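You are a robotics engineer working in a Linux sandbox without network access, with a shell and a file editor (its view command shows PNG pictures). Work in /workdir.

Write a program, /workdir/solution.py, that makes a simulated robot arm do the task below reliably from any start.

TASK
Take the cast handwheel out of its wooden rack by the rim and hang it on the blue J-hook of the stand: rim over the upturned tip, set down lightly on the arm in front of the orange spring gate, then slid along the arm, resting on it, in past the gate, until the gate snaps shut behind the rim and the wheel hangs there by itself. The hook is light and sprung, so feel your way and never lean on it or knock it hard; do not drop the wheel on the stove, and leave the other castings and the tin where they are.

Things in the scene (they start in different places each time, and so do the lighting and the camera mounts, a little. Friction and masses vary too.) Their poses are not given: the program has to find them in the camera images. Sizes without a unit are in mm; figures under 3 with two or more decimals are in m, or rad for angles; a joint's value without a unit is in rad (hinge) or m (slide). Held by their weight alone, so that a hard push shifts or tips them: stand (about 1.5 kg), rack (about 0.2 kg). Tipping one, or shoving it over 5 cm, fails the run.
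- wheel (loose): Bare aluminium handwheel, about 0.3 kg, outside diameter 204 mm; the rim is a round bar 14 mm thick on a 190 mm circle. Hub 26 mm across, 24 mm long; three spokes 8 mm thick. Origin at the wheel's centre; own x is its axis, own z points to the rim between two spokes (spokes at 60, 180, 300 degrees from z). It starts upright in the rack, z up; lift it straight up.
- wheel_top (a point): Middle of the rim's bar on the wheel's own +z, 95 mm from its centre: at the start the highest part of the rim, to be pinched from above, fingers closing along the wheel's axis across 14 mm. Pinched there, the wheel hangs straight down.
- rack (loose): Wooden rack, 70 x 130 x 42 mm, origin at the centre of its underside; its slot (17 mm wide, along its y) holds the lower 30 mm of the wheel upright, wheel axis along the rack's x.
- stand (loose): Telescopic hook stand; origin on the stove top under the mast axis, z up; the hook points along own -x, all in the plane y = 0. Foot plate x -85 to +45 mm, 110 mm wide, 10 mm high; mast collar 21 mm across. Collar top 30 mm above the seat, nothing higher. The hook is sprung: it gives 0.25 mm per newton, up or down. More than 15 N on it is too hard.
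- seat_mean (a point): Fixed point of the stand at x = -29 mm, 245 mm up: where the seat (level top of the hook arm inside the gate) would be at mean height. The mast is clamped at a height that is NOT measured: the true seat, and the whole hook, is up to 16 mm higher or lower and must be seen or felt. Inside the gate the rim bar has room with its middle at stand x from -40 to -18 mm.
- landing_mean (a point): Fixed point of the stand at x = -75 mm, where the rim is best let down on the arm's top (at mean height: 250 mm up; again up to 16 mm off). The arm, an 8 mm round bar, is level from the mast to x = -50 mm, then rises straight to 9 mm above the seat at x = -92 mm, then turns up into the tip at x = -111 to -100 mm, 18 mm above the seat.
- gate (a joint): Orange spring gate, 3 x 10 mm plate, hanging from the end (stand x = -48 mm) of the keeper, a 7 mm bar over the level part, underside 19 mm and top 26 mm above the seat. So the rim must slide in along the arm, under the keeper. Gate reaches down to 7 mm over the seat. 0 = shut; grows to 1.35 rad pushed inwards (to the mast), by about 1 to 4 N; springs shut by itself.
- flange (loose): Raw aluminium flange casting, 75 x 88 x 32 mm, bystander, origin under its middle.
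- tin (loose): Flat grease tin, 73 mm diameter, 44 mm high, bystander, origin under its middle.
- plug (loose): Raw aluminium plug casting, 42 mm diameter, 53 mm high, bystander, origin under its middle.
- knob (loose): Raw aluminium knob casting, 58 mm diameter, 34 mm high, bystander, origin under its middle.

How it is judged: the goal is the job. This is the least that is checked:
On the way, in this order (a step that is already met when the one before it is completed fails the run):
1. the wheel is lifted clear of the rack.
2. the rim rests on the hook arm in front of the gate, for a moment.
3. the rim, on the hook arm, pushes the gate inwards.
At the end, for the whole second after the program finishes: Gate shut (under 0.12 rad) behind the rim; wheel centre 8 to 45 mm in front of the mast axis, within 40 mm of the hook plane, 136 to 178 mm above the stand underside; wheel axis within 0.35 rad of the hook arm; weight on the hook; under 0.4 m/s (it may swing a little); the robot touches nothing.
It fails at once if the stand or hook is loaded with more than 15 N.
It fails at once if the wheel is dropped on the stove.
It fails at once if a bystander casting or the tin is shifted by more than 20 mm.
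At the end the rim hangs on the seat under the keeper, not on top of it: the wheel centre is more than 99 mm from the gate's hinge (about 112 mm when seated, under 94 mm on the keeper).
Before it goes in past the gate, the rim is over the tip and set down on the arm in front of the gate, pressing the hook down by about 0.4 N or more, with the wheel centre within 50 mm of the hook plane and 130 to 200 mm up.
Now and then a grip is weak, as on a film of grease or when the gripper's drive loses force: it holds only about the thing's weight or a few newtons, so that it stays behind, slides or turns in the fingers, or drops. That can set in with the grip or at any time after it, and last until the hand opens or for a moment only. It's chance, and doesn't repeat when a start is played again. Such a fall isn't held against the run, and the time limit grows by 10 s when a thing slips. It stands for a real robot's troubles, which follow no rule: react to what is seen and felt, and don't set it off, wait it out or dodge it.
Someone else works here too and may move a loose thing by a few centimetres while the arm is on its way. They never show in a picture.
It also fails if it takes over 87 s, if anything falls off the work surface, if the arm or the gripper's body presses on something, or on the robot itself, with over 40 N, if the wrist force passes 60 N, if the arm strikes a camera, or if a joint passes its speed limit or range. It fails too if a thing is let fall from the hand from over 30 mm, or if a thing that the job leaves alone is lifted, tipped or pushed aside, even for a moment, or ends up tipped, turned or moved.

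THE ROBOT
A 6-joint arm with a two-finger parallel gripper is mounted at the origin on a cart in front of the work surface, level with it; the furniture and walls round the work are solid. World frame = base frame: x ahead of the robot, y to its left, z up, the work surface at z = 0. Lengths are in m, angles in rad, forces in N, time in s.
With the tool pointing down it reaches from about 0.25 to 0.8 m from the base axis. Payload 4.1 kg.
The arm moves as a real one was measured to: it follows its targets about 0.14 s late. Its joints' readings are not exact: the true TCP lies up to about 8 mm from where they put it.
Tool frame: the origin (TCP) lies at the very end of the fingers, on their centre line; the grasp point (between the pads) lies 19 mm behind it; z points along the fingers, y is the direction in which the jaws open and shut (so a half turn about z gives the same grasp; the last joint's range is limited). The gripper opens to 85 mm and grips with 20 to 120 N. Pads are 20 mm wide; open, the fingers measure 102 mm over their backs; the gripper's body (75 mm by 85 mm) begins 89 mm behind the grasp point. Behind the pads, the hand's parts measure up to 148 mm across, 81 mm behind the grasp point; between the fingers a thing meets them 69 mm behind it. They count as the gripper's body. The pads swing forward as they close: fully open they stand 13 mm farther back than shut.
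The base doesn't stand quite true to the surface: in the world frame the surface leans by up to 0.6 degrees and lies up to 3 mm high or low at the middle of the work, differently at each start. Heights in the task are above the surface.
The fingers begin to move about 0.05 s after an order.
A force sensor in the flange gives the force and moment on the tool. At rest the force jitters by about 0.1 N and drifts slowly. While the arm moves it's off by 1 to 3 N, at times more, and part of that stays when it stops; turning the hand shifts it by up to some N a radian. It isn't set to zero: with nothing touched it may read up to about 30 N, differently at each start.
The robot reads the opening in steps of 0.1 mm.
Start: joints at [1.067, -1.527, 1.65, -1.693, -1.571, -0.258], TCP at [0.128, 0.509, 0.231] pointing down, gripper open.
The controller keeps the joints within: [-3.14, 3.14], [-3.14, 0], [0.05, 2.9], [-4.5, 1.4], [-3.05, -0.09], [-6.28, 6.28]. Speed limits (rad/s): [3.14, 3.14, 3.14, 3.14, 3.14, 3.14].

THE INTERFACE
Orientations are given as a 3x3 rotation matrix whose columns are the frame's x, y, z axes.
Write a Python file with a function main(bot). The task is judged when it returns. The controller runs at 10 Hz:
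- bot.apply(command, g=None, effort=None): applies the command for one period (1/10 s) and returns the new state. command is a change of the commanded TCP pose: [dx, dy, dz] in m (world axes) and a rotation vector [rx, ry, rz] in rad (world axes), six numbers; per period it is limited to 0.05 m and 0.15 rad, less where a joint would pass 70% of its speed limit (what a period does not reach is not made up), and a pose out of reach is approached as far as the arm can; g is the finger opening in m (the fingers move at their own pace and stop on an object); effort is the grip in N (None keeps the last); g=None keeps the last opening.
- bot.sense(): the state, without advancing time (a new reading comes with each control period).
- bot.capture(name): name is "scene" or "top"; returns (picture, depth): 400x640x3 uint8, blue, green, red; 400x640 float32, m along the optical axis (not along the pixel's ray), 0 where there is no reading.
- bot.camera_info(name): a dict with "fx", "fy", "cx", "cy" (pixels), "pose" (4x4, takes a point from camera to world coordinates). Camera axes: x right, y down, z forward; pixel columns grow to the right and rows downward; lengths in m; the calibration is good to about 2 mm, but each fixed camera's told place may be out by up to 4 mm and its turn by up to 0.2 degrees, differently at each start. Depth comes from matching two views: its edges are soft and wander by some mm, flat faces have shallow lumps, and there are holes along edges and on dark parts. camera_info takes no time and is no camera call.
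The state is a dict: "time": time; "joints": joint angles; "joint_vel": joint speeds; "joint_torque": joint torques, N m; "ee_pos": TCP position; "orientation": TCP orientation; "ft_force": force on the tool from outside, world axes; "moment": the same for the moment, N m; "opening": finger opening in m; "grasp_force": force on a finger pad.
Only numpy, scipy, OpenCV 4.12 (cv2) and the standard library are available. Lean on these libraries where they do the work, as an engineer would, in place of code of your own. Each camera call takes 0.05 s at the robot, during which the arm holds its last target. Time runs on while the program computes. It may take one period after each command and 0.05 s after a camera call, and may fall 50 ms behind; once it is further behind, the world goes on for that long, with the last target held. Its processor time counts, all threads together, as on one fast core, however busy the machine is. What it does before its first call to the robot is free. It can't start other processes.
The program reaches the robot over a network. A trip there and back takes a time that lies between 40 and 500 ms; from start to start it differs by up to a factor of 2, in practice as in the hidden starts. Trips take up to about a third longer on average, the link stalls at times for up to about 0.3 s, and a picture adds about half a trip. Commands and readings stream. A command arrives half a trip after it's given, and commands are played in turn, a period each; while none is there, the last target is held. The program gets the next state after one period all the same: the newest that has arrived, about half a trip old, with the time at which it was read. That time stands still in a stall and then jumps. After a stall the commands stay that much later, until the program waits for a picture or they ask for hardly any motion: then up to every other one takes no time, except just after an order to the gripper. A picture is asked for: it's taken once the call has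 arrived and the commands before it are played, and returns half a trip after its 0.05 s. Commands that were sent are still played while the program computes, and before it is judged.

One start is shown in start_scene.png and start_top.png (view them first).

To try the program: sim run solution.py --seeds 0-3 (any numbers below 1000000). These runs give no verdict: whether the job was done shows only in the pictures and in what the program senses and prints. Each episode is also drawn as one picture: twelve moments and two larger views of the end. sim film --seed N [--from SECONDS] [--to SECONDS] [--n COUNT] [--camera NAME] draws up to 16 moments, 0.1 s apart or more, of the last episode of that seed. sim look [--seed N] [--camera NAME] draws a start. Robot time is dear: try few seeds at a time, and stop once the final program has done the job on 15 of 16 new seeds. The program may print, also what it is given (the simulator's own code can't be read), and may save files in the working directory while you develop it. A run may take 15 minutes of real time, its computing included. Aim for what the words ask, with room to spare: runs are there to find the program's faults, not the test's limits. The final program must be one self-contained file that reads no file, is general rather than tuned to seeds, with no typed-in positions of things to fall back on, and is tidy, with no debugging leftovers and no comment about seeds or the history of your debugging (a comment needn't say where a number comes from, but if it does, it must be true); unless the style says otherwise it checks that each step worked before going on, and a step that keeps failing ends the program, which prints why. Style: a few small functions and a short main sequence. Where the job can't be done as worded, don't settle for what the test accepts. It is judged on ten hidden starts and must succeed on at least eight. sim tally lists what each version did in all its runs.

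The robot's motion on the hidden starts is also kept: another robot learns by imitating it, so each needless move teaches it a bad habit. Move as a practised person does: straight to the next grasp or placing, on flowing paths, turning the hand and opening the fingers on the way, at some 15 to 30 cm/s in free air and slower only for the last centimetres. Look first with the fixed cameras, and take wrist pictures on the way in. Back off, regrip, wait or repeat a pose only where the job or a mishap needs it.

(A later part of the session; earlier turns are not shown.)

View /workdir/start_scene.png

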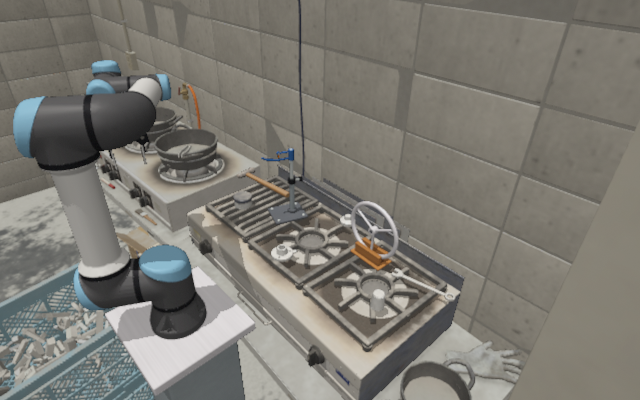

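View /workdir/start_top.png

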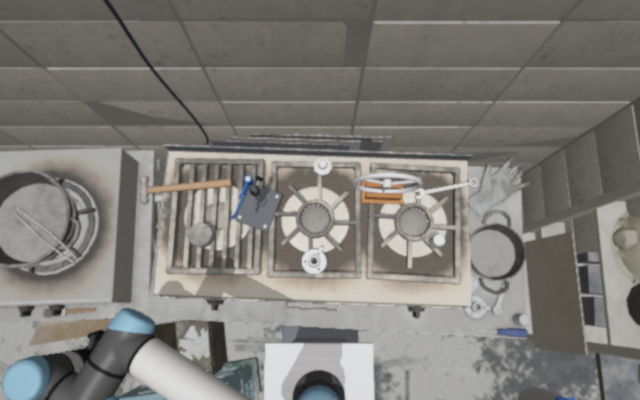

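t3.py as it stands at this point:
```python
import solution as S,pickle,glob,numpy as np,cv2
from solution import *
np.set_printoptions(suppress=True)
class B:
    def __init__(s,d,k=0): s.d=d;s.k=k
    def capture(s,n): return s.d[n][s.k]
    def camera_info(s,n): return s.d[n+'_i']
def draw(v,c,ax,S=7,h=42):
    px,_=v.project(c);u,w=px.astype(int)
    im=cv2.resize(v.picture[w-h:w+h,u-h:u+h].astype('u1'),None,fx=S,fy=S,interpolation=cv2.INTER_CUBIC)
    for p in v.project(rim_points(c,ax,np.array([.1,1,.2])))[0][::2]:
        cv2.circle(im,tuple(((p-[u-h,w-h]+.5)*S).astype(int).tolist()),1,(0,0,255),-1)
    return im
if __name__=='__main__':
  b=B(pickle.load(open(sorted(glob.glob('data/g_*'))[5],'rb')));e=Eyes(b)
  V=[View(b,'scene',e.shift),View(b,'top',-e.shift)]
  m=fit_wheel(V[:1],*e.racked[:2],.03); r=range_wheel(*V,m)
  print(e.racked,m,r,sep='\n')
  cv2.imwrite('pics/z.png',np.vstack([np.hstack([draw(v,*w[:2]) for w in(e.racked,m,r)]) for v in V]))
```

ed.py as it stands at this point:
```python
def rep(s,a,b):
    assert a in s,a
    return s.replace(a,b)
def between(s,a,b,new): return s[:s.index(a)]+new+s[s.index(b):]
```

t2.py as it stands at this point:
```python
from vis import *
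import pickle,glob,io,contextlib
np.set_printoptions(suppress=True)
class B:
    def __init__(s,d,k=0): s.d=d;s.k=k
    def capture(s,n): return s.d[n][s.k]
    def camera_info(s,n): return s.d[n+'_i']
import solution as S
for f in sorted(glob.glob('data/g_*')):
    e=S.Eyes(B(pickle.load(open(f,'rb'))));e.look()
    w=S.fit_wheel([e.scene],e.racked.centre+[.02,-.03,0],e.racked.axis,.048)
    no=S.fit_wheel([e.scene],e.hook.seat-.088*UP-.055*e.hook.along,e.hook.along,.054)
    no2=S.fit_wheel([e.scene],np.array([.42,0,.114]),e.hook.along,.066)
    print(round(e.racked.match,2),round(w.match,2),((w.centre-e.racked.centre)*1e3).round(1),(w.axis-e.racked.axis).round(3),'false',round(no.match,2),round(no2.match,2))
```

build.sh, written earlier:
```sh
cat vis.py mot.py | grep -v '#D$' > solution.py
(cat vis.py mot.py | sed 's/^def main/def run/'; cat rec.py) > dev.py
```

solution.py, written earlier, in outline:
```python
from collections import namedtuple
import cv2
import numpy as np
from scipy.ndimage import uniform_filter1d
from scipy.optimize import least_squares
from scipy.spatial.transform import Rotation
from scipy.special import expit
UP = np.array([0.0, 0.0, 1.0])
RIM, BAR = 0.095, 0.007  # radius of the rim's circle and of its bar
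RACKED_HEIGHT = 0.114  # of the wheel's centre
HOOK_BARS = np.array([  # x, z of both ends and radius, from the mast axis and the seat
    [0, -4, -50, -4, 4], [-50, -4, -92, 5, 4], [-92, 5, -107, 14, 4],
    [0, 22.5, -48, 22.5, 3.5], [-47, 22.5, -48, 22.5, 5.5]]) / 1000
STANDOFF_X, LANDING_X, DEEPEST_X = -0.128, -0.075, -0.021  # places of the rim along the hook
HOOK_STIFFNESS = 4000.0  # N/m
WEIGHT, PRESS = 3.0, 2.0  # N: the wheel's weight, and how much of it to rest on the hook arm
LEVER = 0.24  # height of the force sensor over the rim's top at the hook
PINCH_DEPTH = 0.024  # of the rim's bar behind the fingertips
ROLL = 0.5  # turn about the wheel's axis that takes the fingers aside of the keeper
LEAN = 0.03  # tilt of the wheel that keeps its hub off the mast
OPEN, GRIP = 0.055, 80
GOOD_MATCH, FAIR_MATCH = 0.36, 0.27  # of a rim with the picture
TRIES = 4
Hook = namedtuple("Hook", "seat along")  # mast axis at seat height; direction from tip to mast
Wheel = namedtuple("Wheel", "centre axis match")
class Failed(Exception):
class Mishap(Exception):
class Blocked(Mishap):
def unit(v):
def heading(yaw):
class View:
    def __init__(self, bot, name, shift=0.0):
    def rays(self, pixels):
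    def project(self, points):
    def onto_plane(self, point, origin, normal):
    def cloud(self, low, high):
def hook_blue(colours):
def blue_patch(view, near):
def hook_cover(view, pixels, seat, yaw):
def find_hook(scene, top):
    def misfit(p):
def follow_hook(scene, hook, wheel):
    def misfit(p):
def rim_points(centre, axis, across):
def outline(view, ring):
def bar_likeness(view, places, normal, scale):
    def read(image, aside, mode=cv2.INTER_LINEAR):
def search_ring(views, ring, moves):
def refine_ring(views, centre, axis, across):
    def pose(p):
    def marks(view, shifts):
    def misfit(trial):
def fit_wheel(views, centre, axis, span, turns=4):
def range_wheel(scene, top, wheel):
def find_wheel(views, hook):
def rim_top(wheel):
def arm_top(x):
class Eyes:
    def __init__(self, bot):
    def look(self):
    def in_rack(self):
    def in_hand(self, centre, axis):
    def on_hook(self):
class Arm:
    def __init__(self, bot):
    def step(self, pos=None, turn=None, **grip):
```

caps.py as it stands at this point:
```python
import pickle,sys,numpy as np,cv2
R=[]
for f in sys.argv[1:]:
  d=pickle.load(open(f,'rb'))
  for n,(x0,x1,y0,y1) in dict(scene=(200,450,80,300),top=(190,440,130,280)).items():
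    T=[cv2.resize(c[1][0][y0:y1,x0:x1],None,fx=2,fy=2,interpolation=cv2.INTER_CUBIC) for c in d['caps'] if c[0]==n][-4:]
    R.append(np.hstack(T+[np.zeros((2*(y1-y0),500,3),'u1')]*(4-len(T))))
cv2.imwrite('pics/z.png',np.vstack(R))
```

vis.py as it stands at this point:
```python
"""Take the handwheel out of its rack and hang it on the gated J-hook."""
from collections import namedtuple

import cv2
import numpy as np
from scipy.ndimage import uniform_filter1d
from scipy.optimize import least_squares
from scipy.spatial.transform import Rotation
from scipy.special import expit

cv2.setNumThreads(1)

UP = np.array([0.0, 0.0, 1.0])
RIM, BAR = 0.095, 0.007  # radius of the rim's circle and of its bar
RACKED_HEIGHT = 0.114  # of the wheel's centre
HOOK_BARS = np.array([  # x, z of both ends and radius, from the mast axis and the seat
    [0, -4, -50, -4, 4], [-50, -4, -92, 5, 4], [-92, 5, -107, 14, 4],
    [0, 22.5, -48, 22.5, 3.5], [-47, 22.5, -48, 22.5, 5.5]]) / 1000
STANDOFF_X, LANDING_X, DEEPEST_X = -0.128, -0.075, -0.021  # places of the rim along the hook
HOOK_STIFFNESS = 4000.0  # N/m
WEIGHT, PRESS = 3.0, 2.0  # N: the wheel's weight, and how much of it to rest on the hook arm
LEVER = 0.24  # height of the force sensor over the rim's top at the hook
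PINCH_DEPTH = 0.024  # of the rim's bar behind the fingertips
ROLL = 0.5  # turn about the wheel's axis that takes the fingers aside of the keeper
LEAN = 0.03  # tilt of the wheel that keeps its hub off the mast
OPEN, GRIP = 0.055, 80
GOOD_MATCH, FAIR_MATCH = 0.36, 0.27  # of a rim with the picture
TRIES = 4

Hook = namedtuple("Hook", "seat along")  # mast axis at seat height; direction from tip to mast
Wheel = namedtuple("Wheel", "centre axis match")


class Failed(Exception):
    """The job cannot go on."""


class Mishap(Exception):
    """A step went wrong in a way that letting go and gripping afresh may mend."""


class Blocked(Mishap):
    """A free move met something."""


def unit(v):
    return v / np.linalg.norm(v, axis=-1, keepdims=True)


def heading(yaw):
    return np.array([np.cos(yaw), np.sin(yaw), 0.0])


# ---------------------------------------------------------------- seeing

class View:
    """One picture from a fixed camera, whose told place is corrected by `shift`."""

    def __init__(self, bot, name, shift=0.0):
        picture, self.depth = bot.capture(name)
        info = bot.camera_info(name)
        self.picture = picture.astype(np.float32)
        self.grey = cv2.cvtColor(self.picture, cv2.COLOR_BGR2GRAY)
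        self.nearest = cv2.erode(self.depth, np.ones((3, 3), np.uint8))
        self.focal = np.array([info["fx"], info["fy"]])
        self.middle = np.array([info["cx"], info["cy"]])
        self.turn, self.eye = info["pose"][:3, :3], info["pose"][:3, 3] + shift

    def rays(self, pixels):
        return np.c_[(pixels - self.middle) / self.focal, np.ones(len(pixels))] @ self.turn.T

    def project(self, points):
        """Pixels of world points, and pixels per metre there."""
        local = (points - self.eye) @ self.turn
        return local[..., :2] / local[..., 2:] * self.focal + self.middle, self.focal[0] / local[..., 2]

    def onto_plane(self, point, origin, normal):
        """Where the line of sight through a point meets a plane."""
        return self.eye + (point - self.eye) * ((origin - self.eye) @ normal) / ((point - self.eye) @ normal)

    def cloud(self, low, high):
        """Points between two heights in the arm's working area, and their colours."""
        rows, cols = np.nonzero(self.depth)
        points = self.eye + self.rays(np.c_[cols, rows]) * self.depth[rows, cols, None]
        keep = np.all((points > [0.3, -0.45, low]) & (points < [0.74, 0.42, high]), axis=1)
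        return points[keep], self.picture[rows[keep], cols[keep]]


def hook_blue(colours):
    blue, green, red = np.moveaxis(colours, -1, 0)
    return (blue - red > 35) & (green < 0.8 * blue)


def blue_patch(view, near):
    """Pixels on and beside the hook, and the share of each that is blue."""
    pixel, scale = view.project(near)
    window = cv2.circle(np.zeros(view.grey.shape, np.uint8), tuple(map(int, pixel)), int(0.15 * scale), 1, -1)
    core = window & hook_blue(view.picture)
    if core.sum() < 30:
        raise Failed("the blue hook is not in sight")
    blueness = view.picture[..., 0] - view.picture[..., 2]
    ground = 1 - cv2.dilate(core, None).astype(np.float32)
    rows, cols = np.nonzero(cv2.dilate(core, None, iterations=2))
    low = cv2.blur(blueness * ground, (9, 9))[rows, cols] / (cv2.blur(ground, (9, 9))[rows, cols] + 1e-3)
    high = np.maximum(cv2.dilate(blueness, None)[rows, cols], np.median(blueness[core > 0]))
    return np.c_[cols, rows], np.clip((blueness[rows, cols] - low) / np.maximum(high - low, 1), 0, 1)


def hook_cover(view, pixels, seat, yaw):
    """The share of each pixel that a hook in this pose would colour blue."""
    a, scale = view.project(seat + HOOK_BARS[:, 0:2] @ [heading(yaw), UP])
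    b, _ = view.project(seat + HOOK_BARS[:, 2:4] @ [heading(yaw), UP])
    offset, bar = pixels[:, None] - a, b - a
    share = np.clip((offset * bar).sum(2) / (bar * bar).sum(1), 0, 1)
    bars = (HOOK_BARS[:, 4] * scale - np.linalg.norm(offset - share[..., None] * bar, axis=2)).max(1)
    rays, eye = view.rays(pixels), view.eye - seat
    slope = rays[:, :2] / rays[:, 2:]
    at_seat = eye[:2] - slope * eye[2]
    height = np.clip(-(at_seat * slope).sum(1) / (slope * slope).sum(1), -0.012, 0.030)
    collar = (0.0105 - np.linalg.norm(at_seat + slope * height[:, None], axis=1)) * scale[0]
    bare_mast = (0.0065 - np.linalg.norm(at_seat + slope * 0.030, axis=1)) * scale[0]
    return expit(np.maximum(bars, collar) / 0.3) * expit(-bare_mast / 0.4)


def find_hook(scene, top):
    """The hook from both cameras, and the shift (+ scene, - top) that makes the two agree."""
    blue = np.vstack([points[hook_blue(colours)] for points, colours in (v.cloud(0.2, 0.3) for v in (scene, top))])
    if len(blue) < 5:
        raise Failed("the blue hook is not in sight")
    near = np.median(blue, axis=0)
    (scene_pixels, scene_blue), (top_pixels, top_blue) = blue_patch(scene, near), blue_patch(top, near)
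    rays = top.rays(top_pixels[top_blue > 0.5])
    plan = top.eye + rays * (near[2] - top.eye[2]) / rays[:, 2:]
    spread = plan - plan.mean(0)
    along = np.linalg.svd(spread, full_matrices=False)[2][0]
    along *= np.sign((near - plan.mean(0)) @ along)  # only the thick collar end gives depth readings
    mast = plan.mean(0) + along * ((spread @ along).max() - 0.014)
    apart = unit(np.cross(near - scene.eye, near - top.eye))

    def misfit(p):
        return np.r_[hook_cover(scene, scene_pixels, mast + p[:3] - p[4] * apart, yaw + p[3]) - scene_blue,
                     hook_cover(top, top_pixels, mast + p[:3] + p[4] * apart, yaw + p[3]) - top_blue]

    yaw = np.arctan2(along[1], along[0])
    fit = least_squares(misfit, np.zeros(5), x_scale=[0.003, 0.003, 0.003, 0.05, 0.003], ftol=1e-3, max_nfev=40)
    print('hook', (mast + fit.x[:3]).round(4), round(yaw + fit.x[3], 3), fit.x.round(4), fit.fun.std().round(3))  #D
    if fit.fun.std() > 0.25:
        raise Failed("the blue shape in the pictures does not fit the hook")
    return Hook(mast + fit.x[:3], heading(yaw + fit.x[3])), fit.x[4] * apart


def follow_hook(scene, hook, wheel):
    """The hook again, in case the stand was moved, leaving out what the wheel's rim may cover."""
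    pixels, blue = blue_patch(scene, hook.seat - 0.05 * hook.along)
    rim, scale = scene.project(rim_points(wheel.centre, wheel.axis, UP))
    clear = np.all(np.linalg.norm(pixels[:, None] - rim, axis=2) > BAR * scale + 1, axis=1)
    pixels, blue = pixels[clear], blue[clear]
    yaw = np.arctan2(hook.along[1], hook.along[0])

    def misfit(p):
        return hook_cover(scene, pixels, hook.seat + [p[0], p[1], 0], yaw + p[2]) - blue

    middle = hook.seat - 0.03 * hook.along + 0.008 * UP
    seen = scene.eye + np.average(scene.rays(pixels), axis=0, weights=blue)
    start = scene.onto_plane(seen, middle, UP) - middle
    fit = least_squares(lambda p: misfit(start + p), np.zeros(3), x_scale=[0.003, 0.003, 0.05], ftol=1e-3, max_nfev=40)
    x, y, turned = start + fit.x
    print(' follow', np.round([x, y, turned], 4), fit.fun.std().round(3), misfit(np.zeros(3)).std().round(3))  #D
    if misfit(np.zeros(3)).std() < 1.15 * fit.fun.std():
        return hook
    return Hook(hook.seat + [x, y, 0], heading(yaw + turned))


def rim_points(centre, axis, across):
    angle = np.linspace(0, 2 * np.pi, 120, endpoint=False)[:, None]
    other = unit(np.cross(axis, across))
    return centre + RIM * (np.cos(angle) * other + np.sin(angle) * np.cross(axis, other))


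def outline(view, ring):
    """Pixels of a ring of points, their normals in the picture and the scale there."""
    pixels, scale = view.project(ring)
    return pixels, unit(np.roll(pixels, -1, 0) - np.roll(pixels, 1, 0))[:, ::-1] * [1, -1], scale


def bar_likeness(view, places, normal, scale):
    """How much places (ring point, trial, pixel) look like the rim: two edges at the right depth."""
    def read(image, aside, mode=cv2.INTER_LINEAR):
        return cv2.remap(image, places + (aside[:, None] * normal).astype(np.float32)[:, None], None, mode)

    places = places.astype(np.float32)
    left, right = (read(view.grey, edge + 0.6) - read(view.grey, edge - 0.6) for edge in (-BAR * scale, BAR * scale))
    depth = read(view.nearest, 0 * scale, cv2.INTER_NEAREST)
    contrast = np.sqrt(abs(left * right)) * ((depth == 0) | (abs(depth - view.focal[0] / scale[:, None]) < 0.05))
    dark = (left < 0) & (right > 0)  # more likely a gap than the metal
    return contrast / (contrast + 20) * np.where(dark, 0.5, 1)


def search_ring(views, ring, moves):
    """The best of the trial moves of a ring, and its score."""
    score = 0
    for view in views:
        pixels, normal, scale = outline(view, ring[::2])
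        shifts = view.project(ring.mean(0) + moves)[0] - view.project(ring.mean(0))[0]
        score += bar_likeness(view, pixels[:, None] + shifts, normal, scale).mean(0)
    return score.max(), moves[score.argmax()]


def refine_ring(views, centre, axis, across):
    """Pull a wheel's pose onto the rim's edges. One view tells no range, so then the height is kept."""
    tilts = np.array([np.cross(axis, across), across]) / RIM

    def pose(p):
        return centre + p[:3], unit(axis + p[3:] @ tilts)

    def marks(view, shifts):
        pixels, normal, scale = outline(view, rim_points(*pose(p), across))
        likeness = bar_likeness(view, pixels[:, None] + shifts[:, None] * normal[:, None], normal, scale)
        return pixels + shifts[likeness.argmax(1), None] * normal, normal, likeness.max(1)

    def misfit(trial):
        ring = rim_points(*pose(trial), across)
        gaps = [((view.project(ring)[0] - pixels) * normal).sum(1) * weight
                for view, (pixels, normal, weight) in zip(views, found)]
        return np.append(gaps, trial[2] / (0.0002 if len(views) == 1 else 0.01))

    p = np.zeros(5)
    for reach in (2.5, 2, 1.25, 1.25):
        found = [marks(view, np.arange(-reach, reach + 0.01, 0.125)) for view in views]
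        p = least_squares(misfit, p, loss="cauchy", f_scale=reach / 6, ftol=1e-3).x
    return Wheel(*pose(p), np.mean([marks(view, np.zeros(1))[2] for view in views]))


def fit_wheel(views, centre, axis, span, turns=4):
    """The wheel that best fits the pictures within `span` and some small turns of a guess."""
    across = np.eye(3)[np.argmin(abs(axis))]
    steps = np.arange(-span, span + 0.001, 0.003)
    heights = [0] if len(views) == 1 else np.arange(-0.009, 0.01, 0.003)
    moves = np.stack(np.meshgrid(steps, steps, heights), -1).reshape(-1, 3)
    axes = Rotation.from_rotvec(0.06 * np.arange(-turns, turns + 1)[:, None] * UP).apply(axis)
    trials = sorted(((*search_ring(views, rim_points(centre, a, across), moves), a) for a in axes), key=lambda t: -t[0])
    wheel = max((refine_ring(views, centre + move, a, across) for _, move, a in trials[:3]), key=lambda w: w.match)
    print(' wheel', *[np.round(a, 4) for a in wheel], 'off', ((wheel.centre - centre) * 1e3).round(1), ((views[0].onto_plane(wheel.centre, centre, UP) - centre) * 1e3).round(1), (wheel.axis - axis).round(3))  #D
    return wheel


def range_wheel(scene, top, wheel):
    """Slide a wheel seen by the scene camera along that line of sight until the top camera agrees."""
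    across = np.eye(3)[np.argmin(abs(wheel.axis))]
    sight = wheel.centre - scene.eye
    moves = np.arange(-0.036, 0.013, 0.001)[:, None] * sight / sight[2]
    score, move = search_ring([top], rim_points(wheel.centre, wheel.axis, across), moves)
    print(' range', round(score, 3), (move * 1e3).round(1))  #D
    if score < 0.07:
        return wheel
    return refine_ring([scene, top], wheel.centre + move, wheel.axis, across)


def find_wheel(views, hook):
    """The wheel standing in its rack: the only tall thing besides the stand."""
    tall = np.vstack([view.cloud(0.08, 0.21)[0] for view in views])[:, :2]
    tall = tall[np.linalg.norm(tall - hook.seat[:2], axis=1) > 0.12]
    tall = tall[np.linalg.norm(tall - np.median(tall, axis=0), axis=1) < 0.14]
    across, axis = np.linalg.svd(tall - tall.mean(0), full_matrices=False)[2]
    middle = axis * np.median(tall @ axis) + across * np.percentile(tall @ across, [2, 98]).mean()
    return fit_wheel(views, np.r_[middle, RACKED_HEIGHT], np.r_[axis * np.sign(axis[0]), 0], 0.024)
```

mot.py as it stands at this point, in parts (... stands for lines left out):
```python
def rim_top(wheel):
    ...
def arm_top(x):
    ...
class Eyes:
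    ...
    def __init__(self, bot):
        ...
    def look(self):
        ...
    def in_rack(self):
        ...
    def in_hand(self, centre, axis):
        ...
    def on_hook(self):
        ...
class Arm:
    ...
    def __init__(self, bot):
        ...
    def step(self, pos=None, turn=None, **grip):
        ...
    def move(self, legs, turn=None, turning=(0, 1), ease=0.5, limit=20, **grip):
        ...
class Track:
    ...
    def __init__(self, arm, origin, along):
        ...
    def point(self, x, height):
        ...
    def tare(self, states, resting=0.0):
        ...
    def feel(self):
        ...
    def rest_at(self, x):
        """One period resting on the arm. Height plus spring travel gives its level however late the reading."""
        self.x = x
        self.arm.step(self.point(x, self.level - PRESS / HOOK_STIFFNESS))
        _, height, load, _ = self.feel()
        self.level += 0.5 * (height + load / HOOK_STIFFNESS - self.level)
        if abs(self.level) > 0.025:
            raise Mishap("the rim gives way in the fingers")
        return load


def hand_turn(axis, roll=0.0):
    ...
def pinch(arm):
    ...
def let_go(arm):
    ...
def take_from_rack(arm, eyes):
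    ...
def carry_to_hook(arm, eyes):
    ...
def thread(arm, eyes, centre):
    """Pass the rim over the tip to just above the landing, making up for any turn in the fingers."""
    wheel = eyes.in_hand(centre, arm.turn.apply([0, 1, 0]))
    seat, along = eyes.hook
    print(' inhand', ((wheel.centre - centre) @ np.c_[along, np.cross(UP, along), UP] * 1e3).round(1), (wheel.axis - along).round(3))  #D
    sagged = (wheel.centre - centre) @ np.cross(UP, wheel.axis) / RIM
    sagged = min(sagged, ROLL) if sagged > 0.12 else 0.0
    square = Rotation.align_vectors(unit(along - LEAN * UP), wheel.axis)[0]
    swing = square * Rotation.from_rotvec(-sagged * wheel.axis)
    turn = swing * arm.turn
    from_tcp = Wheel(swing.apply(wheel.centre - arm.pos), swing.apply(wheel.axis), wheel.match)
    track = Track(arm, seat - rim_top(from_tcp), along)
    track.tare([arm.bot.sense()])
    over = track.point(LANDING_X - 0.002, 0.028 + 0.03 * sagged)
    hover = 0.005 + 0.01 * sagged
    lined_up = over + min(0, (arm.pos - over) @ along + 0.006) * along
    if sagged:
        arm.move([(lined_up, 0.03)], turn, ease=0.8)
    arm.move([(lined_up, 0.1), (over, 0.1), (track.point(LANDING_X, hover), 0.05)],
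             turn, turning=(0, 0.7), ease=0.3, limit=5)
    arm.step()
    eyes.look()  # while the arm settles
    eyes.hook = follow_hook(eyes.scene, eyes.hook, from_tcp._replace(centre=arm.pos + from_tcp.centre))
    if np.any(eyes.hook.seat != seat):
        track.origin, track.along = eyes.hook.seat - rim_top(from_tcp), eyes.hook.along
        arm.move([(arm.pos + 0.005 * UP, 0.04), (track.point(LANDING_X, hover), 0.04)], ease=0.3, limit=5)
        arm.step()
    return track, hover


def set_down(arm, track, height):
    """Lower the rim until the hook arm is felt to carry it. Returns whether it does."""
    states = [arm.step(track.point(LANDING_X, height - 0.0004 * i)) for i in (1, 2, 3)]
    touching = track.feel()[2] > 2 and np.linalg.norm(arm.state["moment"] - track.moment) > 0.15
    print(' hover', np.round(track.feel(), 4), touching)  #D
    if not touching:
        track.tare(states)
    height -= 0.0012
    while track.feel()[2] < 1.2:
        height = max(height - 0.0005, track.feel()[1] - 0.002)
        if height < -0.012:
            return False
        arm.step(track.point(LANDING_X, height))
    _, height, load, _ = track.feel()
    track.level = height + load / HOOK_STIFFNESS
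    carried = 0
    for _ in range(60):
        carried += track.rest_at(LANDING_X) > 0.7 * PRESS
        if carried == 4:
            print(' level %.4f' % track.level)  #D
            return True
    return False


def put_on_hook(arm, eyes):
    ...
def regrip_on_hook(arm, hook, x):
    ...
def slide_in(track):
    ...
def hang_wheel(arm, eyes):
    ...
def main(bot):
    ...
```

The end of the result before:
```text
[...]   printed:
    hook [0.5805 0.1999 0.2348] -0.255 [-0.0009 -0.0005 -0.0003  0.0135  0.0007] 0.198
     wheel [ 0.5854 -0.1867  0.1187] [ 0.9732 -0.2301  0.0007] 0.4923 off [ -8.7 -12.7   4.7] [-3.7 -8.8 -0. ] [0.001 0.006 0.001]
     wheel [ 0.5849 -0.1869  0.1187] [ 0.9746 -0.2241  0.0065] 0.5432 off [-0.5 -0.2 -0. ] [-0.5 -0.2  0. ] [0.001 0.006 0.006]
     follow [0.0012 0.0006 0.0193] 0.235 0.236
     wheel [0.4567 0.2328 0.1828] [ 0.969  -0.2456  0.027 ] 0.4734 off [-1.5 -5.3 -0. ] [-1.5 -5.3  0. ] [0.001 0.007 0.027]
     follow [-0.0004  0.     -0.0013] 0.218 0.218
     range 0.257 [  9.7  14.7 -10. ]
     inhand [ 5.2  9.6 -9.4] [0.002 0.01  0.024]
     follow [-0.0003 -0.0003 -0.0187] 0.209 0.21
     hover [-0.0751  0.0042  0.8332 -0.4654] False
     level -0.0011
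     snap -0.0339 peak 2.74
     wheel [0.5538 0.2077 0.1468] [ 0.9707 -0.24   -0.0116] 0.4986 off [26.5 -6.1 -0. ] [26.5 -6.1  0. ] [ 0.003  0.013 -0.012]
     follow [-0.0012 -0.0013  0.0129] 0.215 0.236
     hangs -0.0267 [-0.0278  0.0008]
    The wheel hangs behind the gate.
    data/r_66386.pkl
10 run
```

```bash
cd /workdir; cat > t4.py <<'E'
import solution as S,pickle,glob,numpy as np,cv2,sys
from solution import *
from t3 import draw
class P:
    def __init__(s,d): s.d=d;s.i=0
    def capture(s,n):
        c=s.d['caps'][s.i];s.i+=1;assert c[0]==n;return c[1]
    def camera_info(s,n): return s.d['info'][n]
F=dict(s3='05543',s4='54331',s5='09861',s6='99138',s7='01855',s8='47319',s9='69516',s10='32433',s11='70964',s12='66386')
def load(f):
    b=P(pickle.load(open(f'data/r_{f}.pkl','rb')));e=Eyes(b);e.look();e.in_rack()
    seat,al=e.hook;c=seat+STANDOFF_X*al+.006*np.cross(UP,al)+(.036-.088)*UP
    return b,e,c,al
if __name__=='__main__':
  T=[]
  for k,f in F.items():
    b,e,c,al=load(f);w=e.in_hand(c,al);b.i-=1;top=View(b,'top',-e.shift)
    print(k,((w.centre-c)@np.c_[al,np.cross(UP,al),UP]*1e3).round(1),(w.axis-al).round(3),round(w.match,3))
    if k in('s3','s5','s11','s12'):
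        a=[draw(v,*w[:2],S=5,h=50) for v in(e.scene,top)]
        top.picture=cv2.applyColorMap(np.clip((top.depth-1.1)/.4*255,0,255).astype('u1'),cv2.COLORMAP_TURBO)*(top.depth>0)[...,None]
        T.append(np.vstack(a+[draw(top,*w[:2],S=5,h=50)]))
  cv2.imwrite('pics/z.png',np.hstack(T))
E
mkdir -p keep; cp data/r_* keep/; sed -i 's#data/r_#keep/r_#' t4.py; python3 t4.py
```

View /workdir/pics/z.png

```text
s3 [ 0.9  2.8 -9.7] [-0.004 -0.016  0.01 ] 0.309
s4 [-0.2  7.2 -0.4] [0.002 0.012 0.03 ] 0.365
s5 [  2.9  -0.7 -10.9] [-0.005 -0.016  0.009] 0.337
s6 [ 1.1  1.1 -3.4] [-0.001 -0.004  0.012] 0.39
s7 [-0.3  4.1 -1.2] [-0.     0.001  0.002] 0.374
s8 [-1.   1.2 -3. ] [-0.    -0.005  0.011] 0.424
s9 [2.6 1.2 0.2] [ 0.005 -0.016 -0.005] 0.409
s10 [-0.5  2.5 -3.6] [ 0.003 -0.012  0.005] 0.42
s11 [ 10.8  30.3 -22.2] [0.005 0.023 0.031] 0.306
s12 [ 5.2  9.6 -9.4] [0.002 0.01  0.024] 0.365
```

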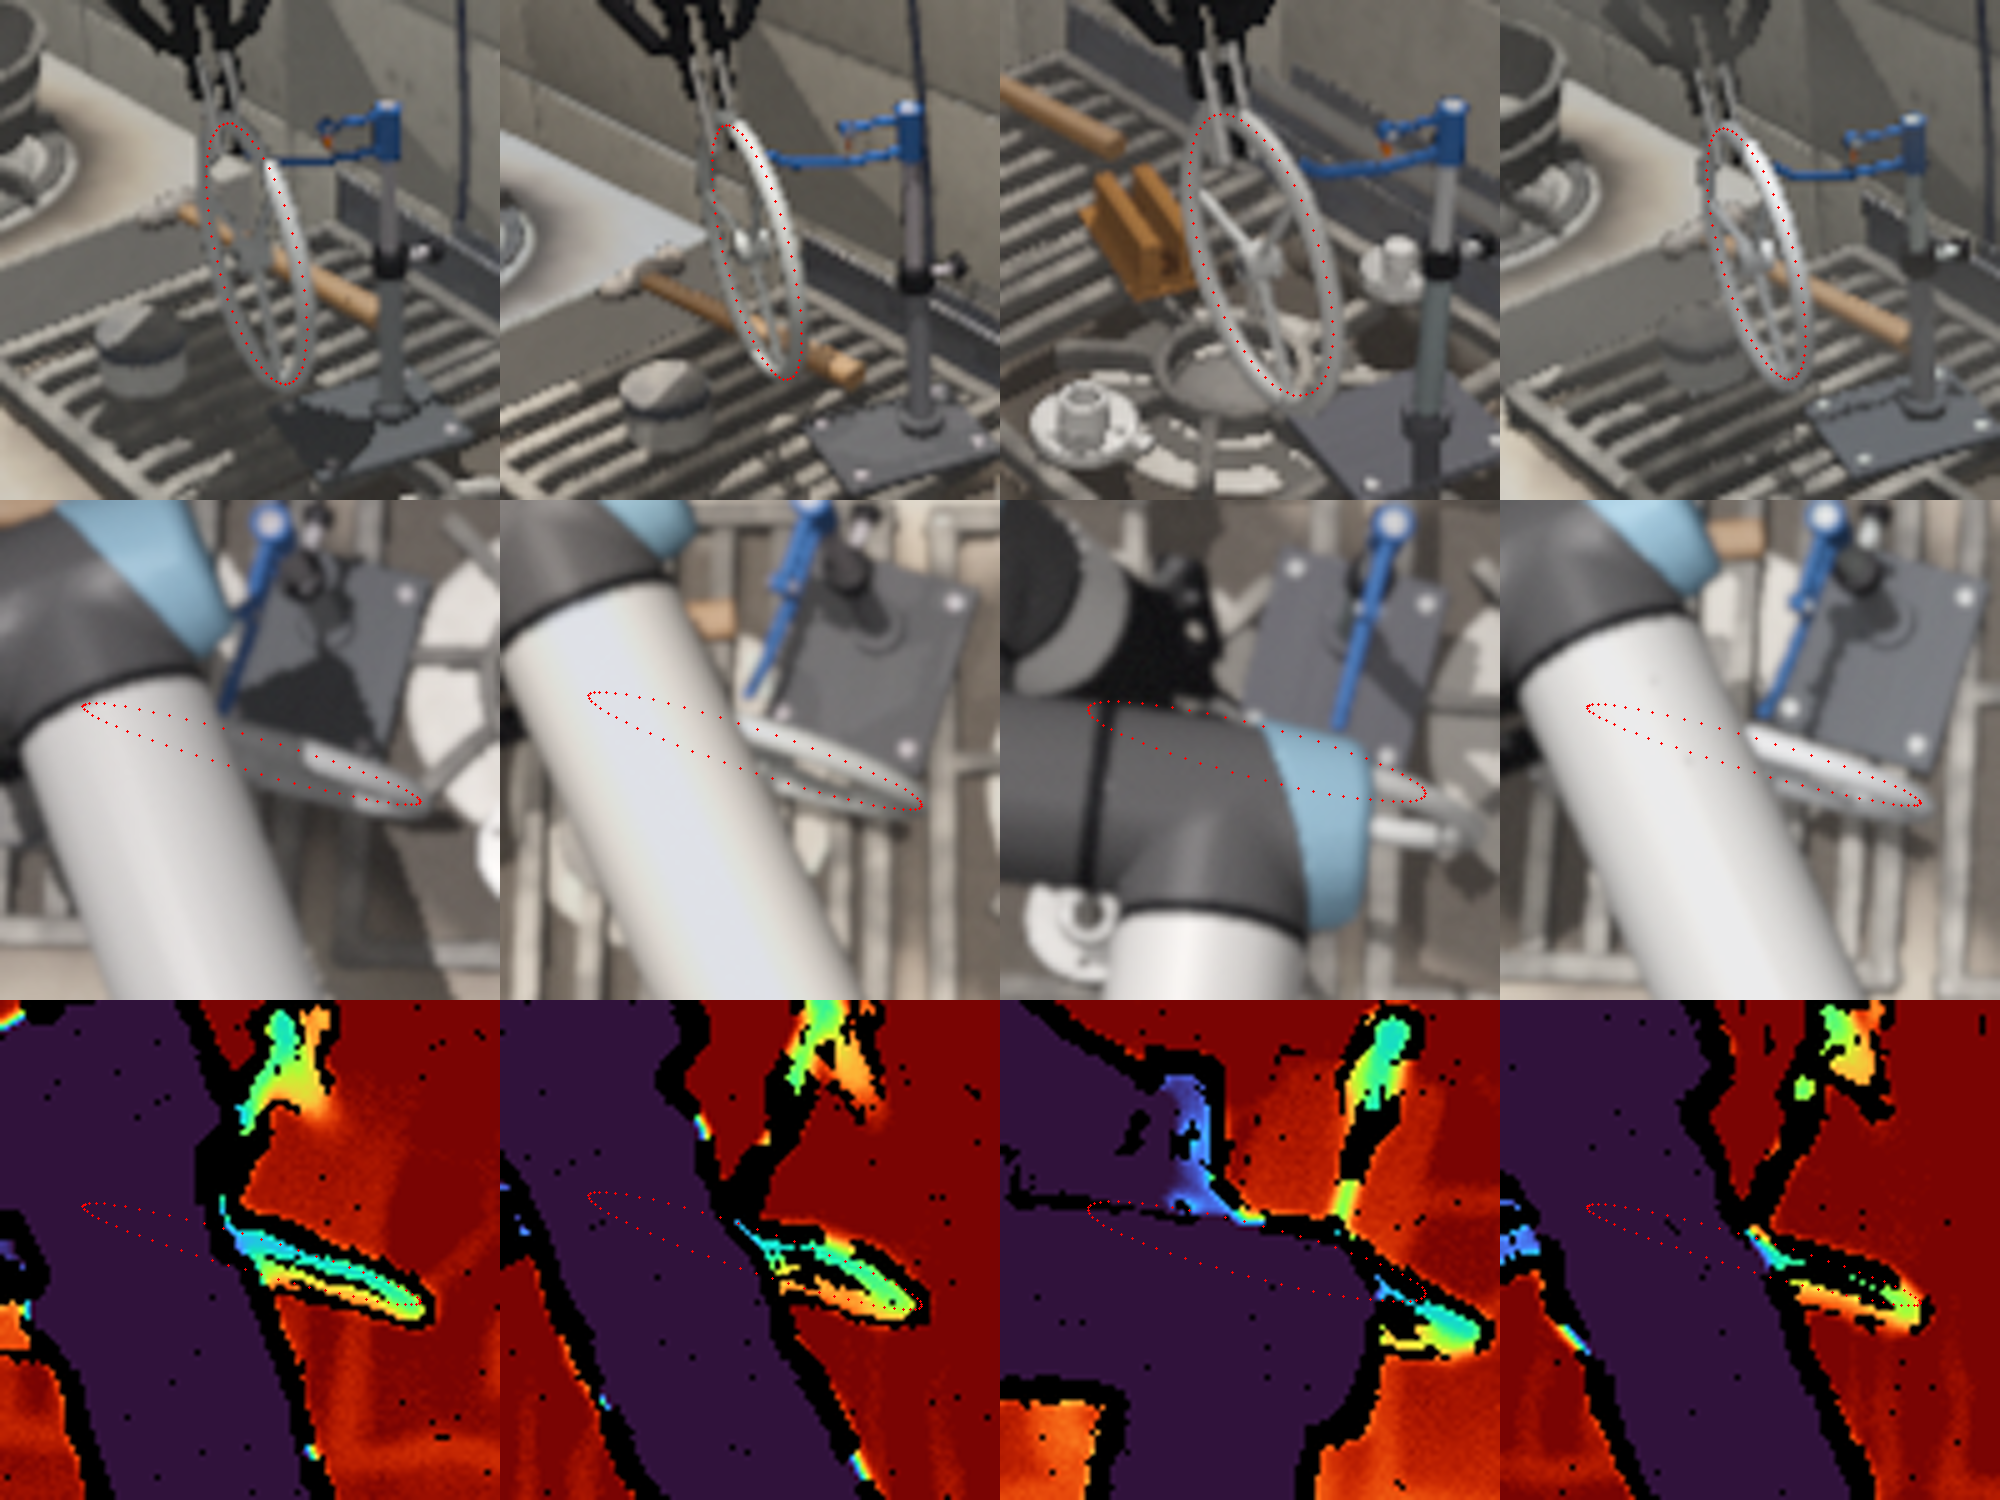

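```bash
cd /workdir; python3 - <<'E'
from ed import *
s=open('vis.py').read()
s=rep(s,"        self.focal =","        self.foreground = cv2.erode(np.where(self.depth > 0, self.depth, np.float32(9)), np.ones((9, 9), np.uint8))\n        self.focal =")
s=between(s,"    depth = read(view.nearest","    dark =",'''    depth, foreground = (read(image, 0 * scale, cv2.INTER_NEAREST) for image in (view.nearest, view.foreground))
    expected = view.focal[0] / scale[:, None]
    contrast = np.sqrt(abs(left * right)) * (depth < expected + 0.05) * (foreground > expected - 0.21)
''')
s=rep(s,"two edges at the right depth.","two edges, not seen through or hidden.")
s=between(s,"def search_ring","def refine_ring",'''def search_ring(views, ring, moves, cost=0.0):
    """The best score among trial moves of a ring, and that move."""
    score = -cost
    for view in views:
        pixels, normal, scale = outline(view, ring[::2])
        shifts = view.project(ring.mean(0) + moves)[0] - view.project(ring.mean(0))[0]
        score = score + bar_likeness(view, pixels[:, None] + shifts, normal, scale).mean(0)
    return score.max(), moves[score.argmax()]


''')
s=between(s,"def range_wheel","def find_wheel",'''def range_wheel(scene, top, wheel, expected):
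    """Slide a held wheel along the scene camera's line of sight until the top camera agrees."""
    across = np.eye(3)[np.argmin(abs(wheel.axis))]
    sight = wheel.centre - scene.eye
    moves = np.arange(-0.036, 0.013, 0.001)[:, None] * sight / sight[2]
    strayed = wheel.centre + moves - expected
    cost = 200 * (strayed @ wheel.axis) ** 2 + np.linalg.norm(strayed, axis=1)  # it can slip, but not through a pad
    score, move = search_ring([top], rim_points(wheel.centre, wheel.axis, across), moves, cost)
    print(' range', round(score, 3), (move * 1e3).round(1))  #D
    return refine_ring([scene, top] if score > 0.04 else [scene], wheel.centre + move, wheel.axis, across)


''')
s=rep(s,"    if misfit(np.zeros(3)).std() < 1.15 * fit.fun.std():","    if misfit(np.zeros(3)).std() < 1.6 * fit.fun.std():")
s=rep(s,"fit.fun.std() > 0.25","fit.fun.std() > 0.33")
open('vis.py','w').write(s)
s=open('mot.py').read()
s=rep(s,"top, wheel)","top, wheel, centre)")
s=rep(s,"hover = 0.005 +","hover = 0.006 +")
s=rep(s,"height < -0.012","height < -0.022"); s=rep(s,"abs(self.level) > 0.025","abs(self.level) > 0.03")
open('mot.py','w').write(s)
E
sh build.sh; sed -i 's/^from solution import \*/from dev import */' t4.py; python3 t4.py | grep -E '^s|range'; python3 t2.py
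cat > t5.py <<'E'
from t4 import *
b,e,c,al=load('66386');b.i=0;T=[]
for n in('scene','top'):
    v=View(b,n);px,bl=blue_patch(v,e.hook.seat);m=np.zeros((400,640,3),'u1')+50;m[px[:,1],px[:,0]]=bl[:,None]*255
    u,w=v.project(e.hook.seat)[0].astype(int);print(v.picture[w-3,u-5:u+5])
    T+=[cv2.resize(a[w-30:w+60,u-45:u+35].astype('u1'),None,fx=6,fy=6,interpolation=0) for a in(v.picture,m)]
cv2.imwrite('pics/z.png',np.hstack(T))
E
python3 t5.py | tail -22
```

View /workdir/pics/z.png

```text
 range 0.19 [ 6.9 10.2 -7. ]
s3 [ 0.6  2.6 -8.8] [-0.004 -0.015  0.011] 0.311
 range 0.193 [ 2.  2. -2.]
s4 [-0.6  6.9  0. ] [0.002 0.008 0.023] 0.348
 range 0.196 [ 16.5  23.2 -15. ]
s5 [ 2.3 -0.4 -7.9] [-0.004 -0.01   0.016] 0.334
 range 0.213 [ 2.1  2.  -2. ]
s6 [ 0.9  0.9 -3.2] [-0.001 -0.004  0.013] 0.386
 range 0.242 [-0. -0.  0.]
s7 [-0.1  4.1 -1.2] [-0.    -0.     0.004] 0.37
 range 0.239 [ 3.2  2.8 -3. ]
s8 [-0.7  1.5 -3.3] [-0.    -0.005  0.012] 0.399
 range 0.229 [-0. -0.  0.]
s9 [2.5 1.1 0.3] [ 0.004 -0.014 -0.003] 0.398
 range 0.242 [ 4.3  3.7 -4. ]
s10 [-0.3  2.6 -3.6] [ 0.003 -0.013  0.005] 0.413
 range 0.106 [ 2.  2. -2.]
s11 [-3.4  3.4 -3.1] [0.001 0.005 0.028] 0.301
 range 0.206 [ 5.8  8.8 -6. ]
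s12 [ 5.   8.9 -9. ] [0.002 0.008 0.022] 0.349
0.48 0.52 [ 0.3  0.2 -0. ] [-0.002  0.008  0.011] false 0.14 0.16
0.53 0.59 [ 0.  -0.2 -0. ] [-0.     0.004  0.006] false 0.21 0.15
0.56 0.6 [-0.3  0.  -0. ] [ 0.     0.    -0.004] false 0.15 0.18
0.54 0.57 [-0.7 -0.1  0. ] [-0.    -0.001 -0.009] false 0.19 0.25
0.55 0.64 [ 0.  -0.1  0. ] [-0.    -0.001 -0.001] false 0.33 0.19
0.47 0.55 [-0.7 -0.4 -0. ] [-0.001 -0.005 -0.01 ] false 0.14 0.18
0.52 0.6 [ 0.2 -0.3 -0. ] [0.    0.002 0.007] false 0.16 0.18
0.52 0.59 [-0.4  0.   0. ] [-0.001 -0.003 -0.006] false 0.14 0.17
 wheel [ 0.5849 -0.1869  0.1187] [ 0.9746 -0.2241  0.0065] 0.5432 off [-0.5 -0.2 -0. ] [-0.5 -0.2  0. ] [0.001 0.006 0.006]
 follow [0.0012 0.0006 0.0193] 0.235 0.236
[[109.  83.  70.]
 [ 96.  82.  75.]
 [ 85.  78.  75.]
 [ 75.  73.  73.]
 [ 76.  65.  60.]
 [ 78.  62.  53.]
 [ 83.  65.  54.]
 [ 84.  64.  53.]
 [ 84.  64.  53.]
 [ 91.  91.  91.]]
[[158. 131. 115.]
 [187. 165. 147.]
 [211. 205. 197.]
 [224. 224. 220.]
 [228. 226. 223.]
 [220. 210. 204.]
 [198. 171. 156.]
 [158. 124. 105.]
 [118. 106. 104.]
 [ 99. 104. 109.]]
```

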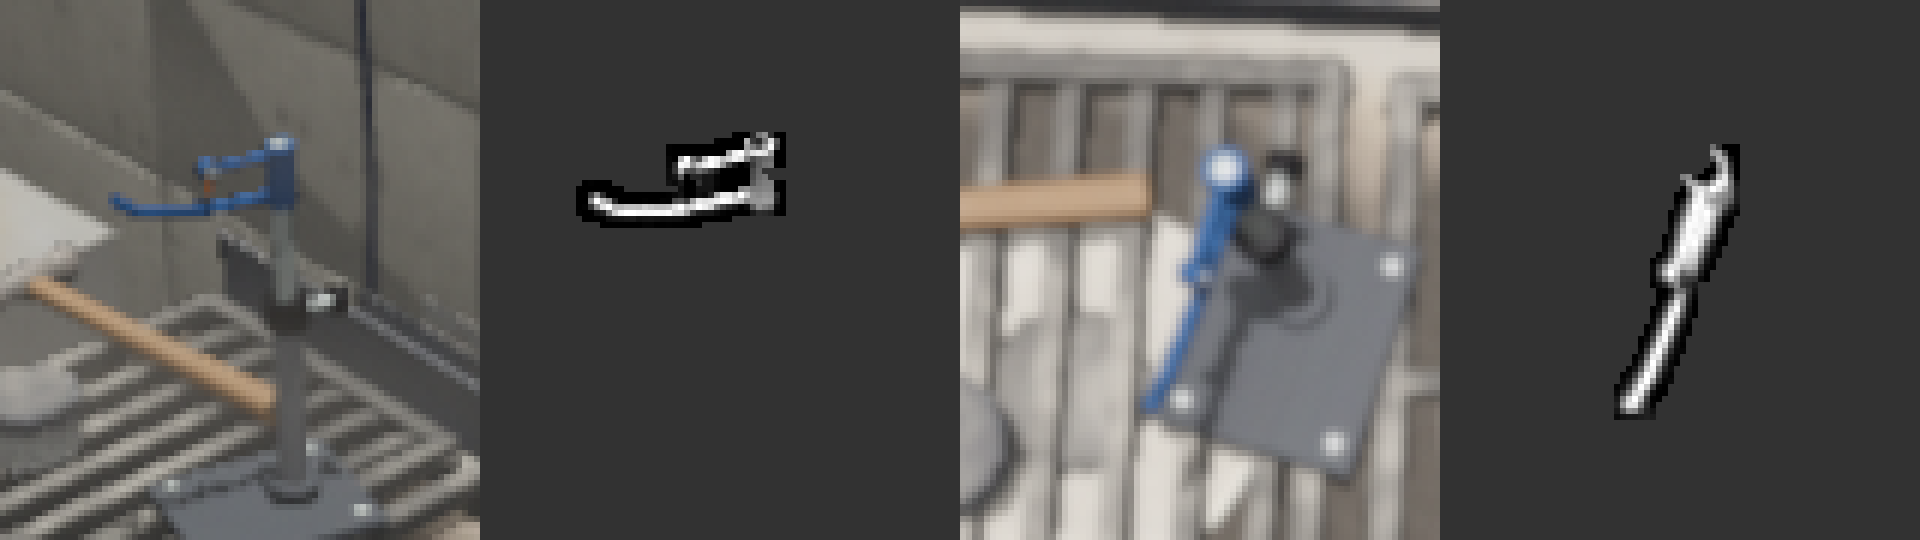

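```bash
cd /workdir; python3 - <<'E'
from ed import *
s=open('vis.py').read()
s=rep(s,"(blue - red > 35) & (green < 0.8 * blue)","(blue - red > 15 + 0.13 * blue) & (green < 0.8 * blue)")
s=rep(s,"np.median(blueness[core > 0])","0.7 * np.median(blueness[core > 0])")
open('vis.py','w').write(s)
s=open('mot.py').read()
s=rep(s,"sagged > 0.12","sagged > 0.15")
open('mot.py','w').write(s)
E
sh build.sh; python3 t4.py | grep -E '^hook'; sim run dev.py --seeds 11-22 > o.txt; grep -E '^seed.*(ran|stop)|peaks|inhand|level|snap|hangs|Mishap|Stopped|again|Error|data/' o.txt | sed 's/(forces.*limit)//' | tr -s ' ' | tr '\n' ' ' | sed 's/seed /\n/g'
```

```text
hook [0.5637 0.1451 0.2457] -0.227 [-0.0055 -0.0016  0.0052 -0.0149 -0.0011] 0.144
hook [ 0.6051 -0.1725  0.2589] -0.233 [-0.0014  0.0014  0.0064  0.0038  0.0001] 0.139
hook [0.6235 0.1835 0.2624] -0.314 [-0.0029 -0.0029  0.0085 -0.0015  0.0003] 0.143
hook [ 0.6415 -0.1563  0.2661] -0.122 [-0.0086  0.0033  0.0046  0.0117 -0.0011] 0.152
hook [0.6099 0.1927 0.2451] 0.232 [-0.0072 -0.0024  0.0022 -0.0077 -0.0008] 0.15
hook [ 0.6301 -0.1733  0.239 ] -0.087 [-0.0071  0.0023  0.0055  0.0105  0.0007] 0.156
hook [0.634  0.1541 0.2575] 0.292 [-0.0125 -0.0007  0.0066  0.0011 -0.0039] 0.155
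hook [ 0.6022 -0.1908  0.2582] 0.229 [ 0.0006  0.0013 -0.0008  0.0047  0.0006] 0.15
hook [ 0.5655 -0.1348  0.2349] -0.262 [-0.0056  0.0024  0.0039  0.007  -0.0002] 0.128
hook [0.5806 0.1998 0.2348] -0.257 [-0.0028  0.0003  0.0004  0.0181  0.0007] 0.163

11: ran (18.62 s, 0.59 s of it while the program computed)  peaks : {'wrist_N': 3.66, 'joint_speed': 0.19}  inhand [-3. 4. -3.6] [0.001 0.004 0.025]  level -0.0002  snap -0.0348 peak 2.68  hangs -0.028 [-0.0267 0.0019]  The wheel hangs behind the gate.  data/r_70964.pkl 
12: ran (20.82 s, 0.59 s of it while the program computed)  peaks : {'wrist_N': 4.23, 'joint_speed': 0.28}  inhand [ 4.7 8.5 -8.8] [0.002 0.009 0.022]  level -0.0008  snap -0.0343 peak 2.70  hangs -0.0268 [-0.0282 -0.0005]  The wheel hangs behind the gate.  data/r_66386.pkl 
13: ran (23.25 s, 0.53 s of it while the program computed)  peaks : {'wrist_N': 3.22, 'joint_speed': 0.29}; upsets: ['stand was moved 32 mm at 10.7 s']  inhand [ 3.6 7.1 -5.2] [-0.007 -0.017 0.001]  level -0.0038  snap -0.0320 peak 2.55  hangs -0.0269 [-0.0288 0.0025]  The wheel hangs behind the gate.  data/r_29546.pkl 
14: ran (19.91 s, 0.6 s of it while the program computed)  peaks : {'wrist_N': 4.47, 'joint_speed': 0.3}  inhand [-0.9 2.3 0.7] [-0. 0.001 0.014]  level 0.0001  snap -0.0339 peak 2.72  hangs -0.0279 [-0.0277 0.0024]  The wheel hangs behind the gate.  data/r_40706.pkl 
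15: ran (19.42 s, 0.6 s of it while the program computed)  peaks : {'wrist_N': 3.62, 'joint_speed': 0.18}  inhand [ 0.3 4.1 -6.4] [-0. -0.002 0.006]  level 0.0004  snap -0.0358 peak 2.68  hangs -0.0263 [-0.0266 0.0042]  The wheel hangs behind the gate.  data/r_05308.pkl 
16: ran (21.05 s, 0.58 s of it while the program computed)  peaks : {'wrist_N': 3.75, 'joint_speed': 0.26}; upsets: ['stand was moved 20 mm at 10.9 s']  inhand [0.6 3.6 0.9] [-0.006 0.02 0.045]  level 0.0020  snap -0.0329 peak 2.72  hangs -0.0261 [-0.0261 0.003 ]  The wheel hangs behind the gate.  data/r_18956.pkl 
17: ran (19.16 s, 0.57 s of it while the program computed)  peaks : {'wrist_N': 3.46, 'joint_speed': 0.2}  inhand [-2.1 2.7 -0.6] [-0.001 0.004 0.025]  level 0.0014  snap -0.0345 peak 2.91  hangs -0.0276 [-0.0249 0.0026]  The wheel hangs behind the gate.  data/r_93251.pkl 
18: ran (20.47 s, 0.59 s of it while the program computed)  peaks : {'wrist_N': 3.53, 'joint_speed': 0.27}  inhand [3. 4.3 0.4] [ 0. -0.005 -0.001]  level -0.0008  snap -0.0347 peak 2.69  hangs -0.0265 [-0.0281 0.0018]  The wheel hangs behind the gate.  data/r_24101.pkl 
19: ran (20.62 s, 0.55 s of it while the program computed)  peaks : {'wrist_N': 3.85, 'joint_speed': 0.27}  inhand [ 1.7 9.1 -0.9] [-0. 0.009 0.004]  level -0.0001  snap -0.0365 peak 2.44  hangs -0.0297 [-0.0275 0.001 ]  The wheel hangs behind the gate.  data/r_63664.pkl 
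20: ran (22.77 s, 0.62 s of it while the program computed)  peaks : {'wrist_N': 13.7, 'joint_speed': 0.28}; upsets: ['stand was moved 26 mm at 10.0 s']  inhand [-4.8 -2.6 -7.7] [ 0.005 -0.015 0.021]  The wheel touched the hook on the way in; looking again.  inhand [-4.5 -2.5 -8.3] [ 0.019 -0.052 0.02 ]  level 0.0008  snap -0.0377 peak 2.93  hangs -0.0288 [-0.0293 0.0004]  The wheel hangs behind the gate.  data/r_19426.pkl 
21: ran (19.57 s, 0.68 s of it while the program computed)  peaks : {'wrist_N': 6.05, 'joint_speed': 0.19}  inhand [-1.3 -4.6 -8.5] [-0.004 -0.013 0.031]  level -0.0044  snap -0.0456 peak 2.91  Stopped: the wheel has fallen: it is neither on the hook nor in the rack.  data/r_65689.pkl 
22: ran (19.4 s, 0.57 s of it while the program computed)  peaks : {'wrist_N': 3.86, 'joint_speed': 0.28}  inhand [-1.7 5.1 -1.6] [-0.002 0.008 0.007]  level 0.0019  snap -0.0368 peak 2.71  hangs -0.0303 [-0.0303 0.0035]  The wheel hangs behind the gate.  data/r_40375.pkl
```

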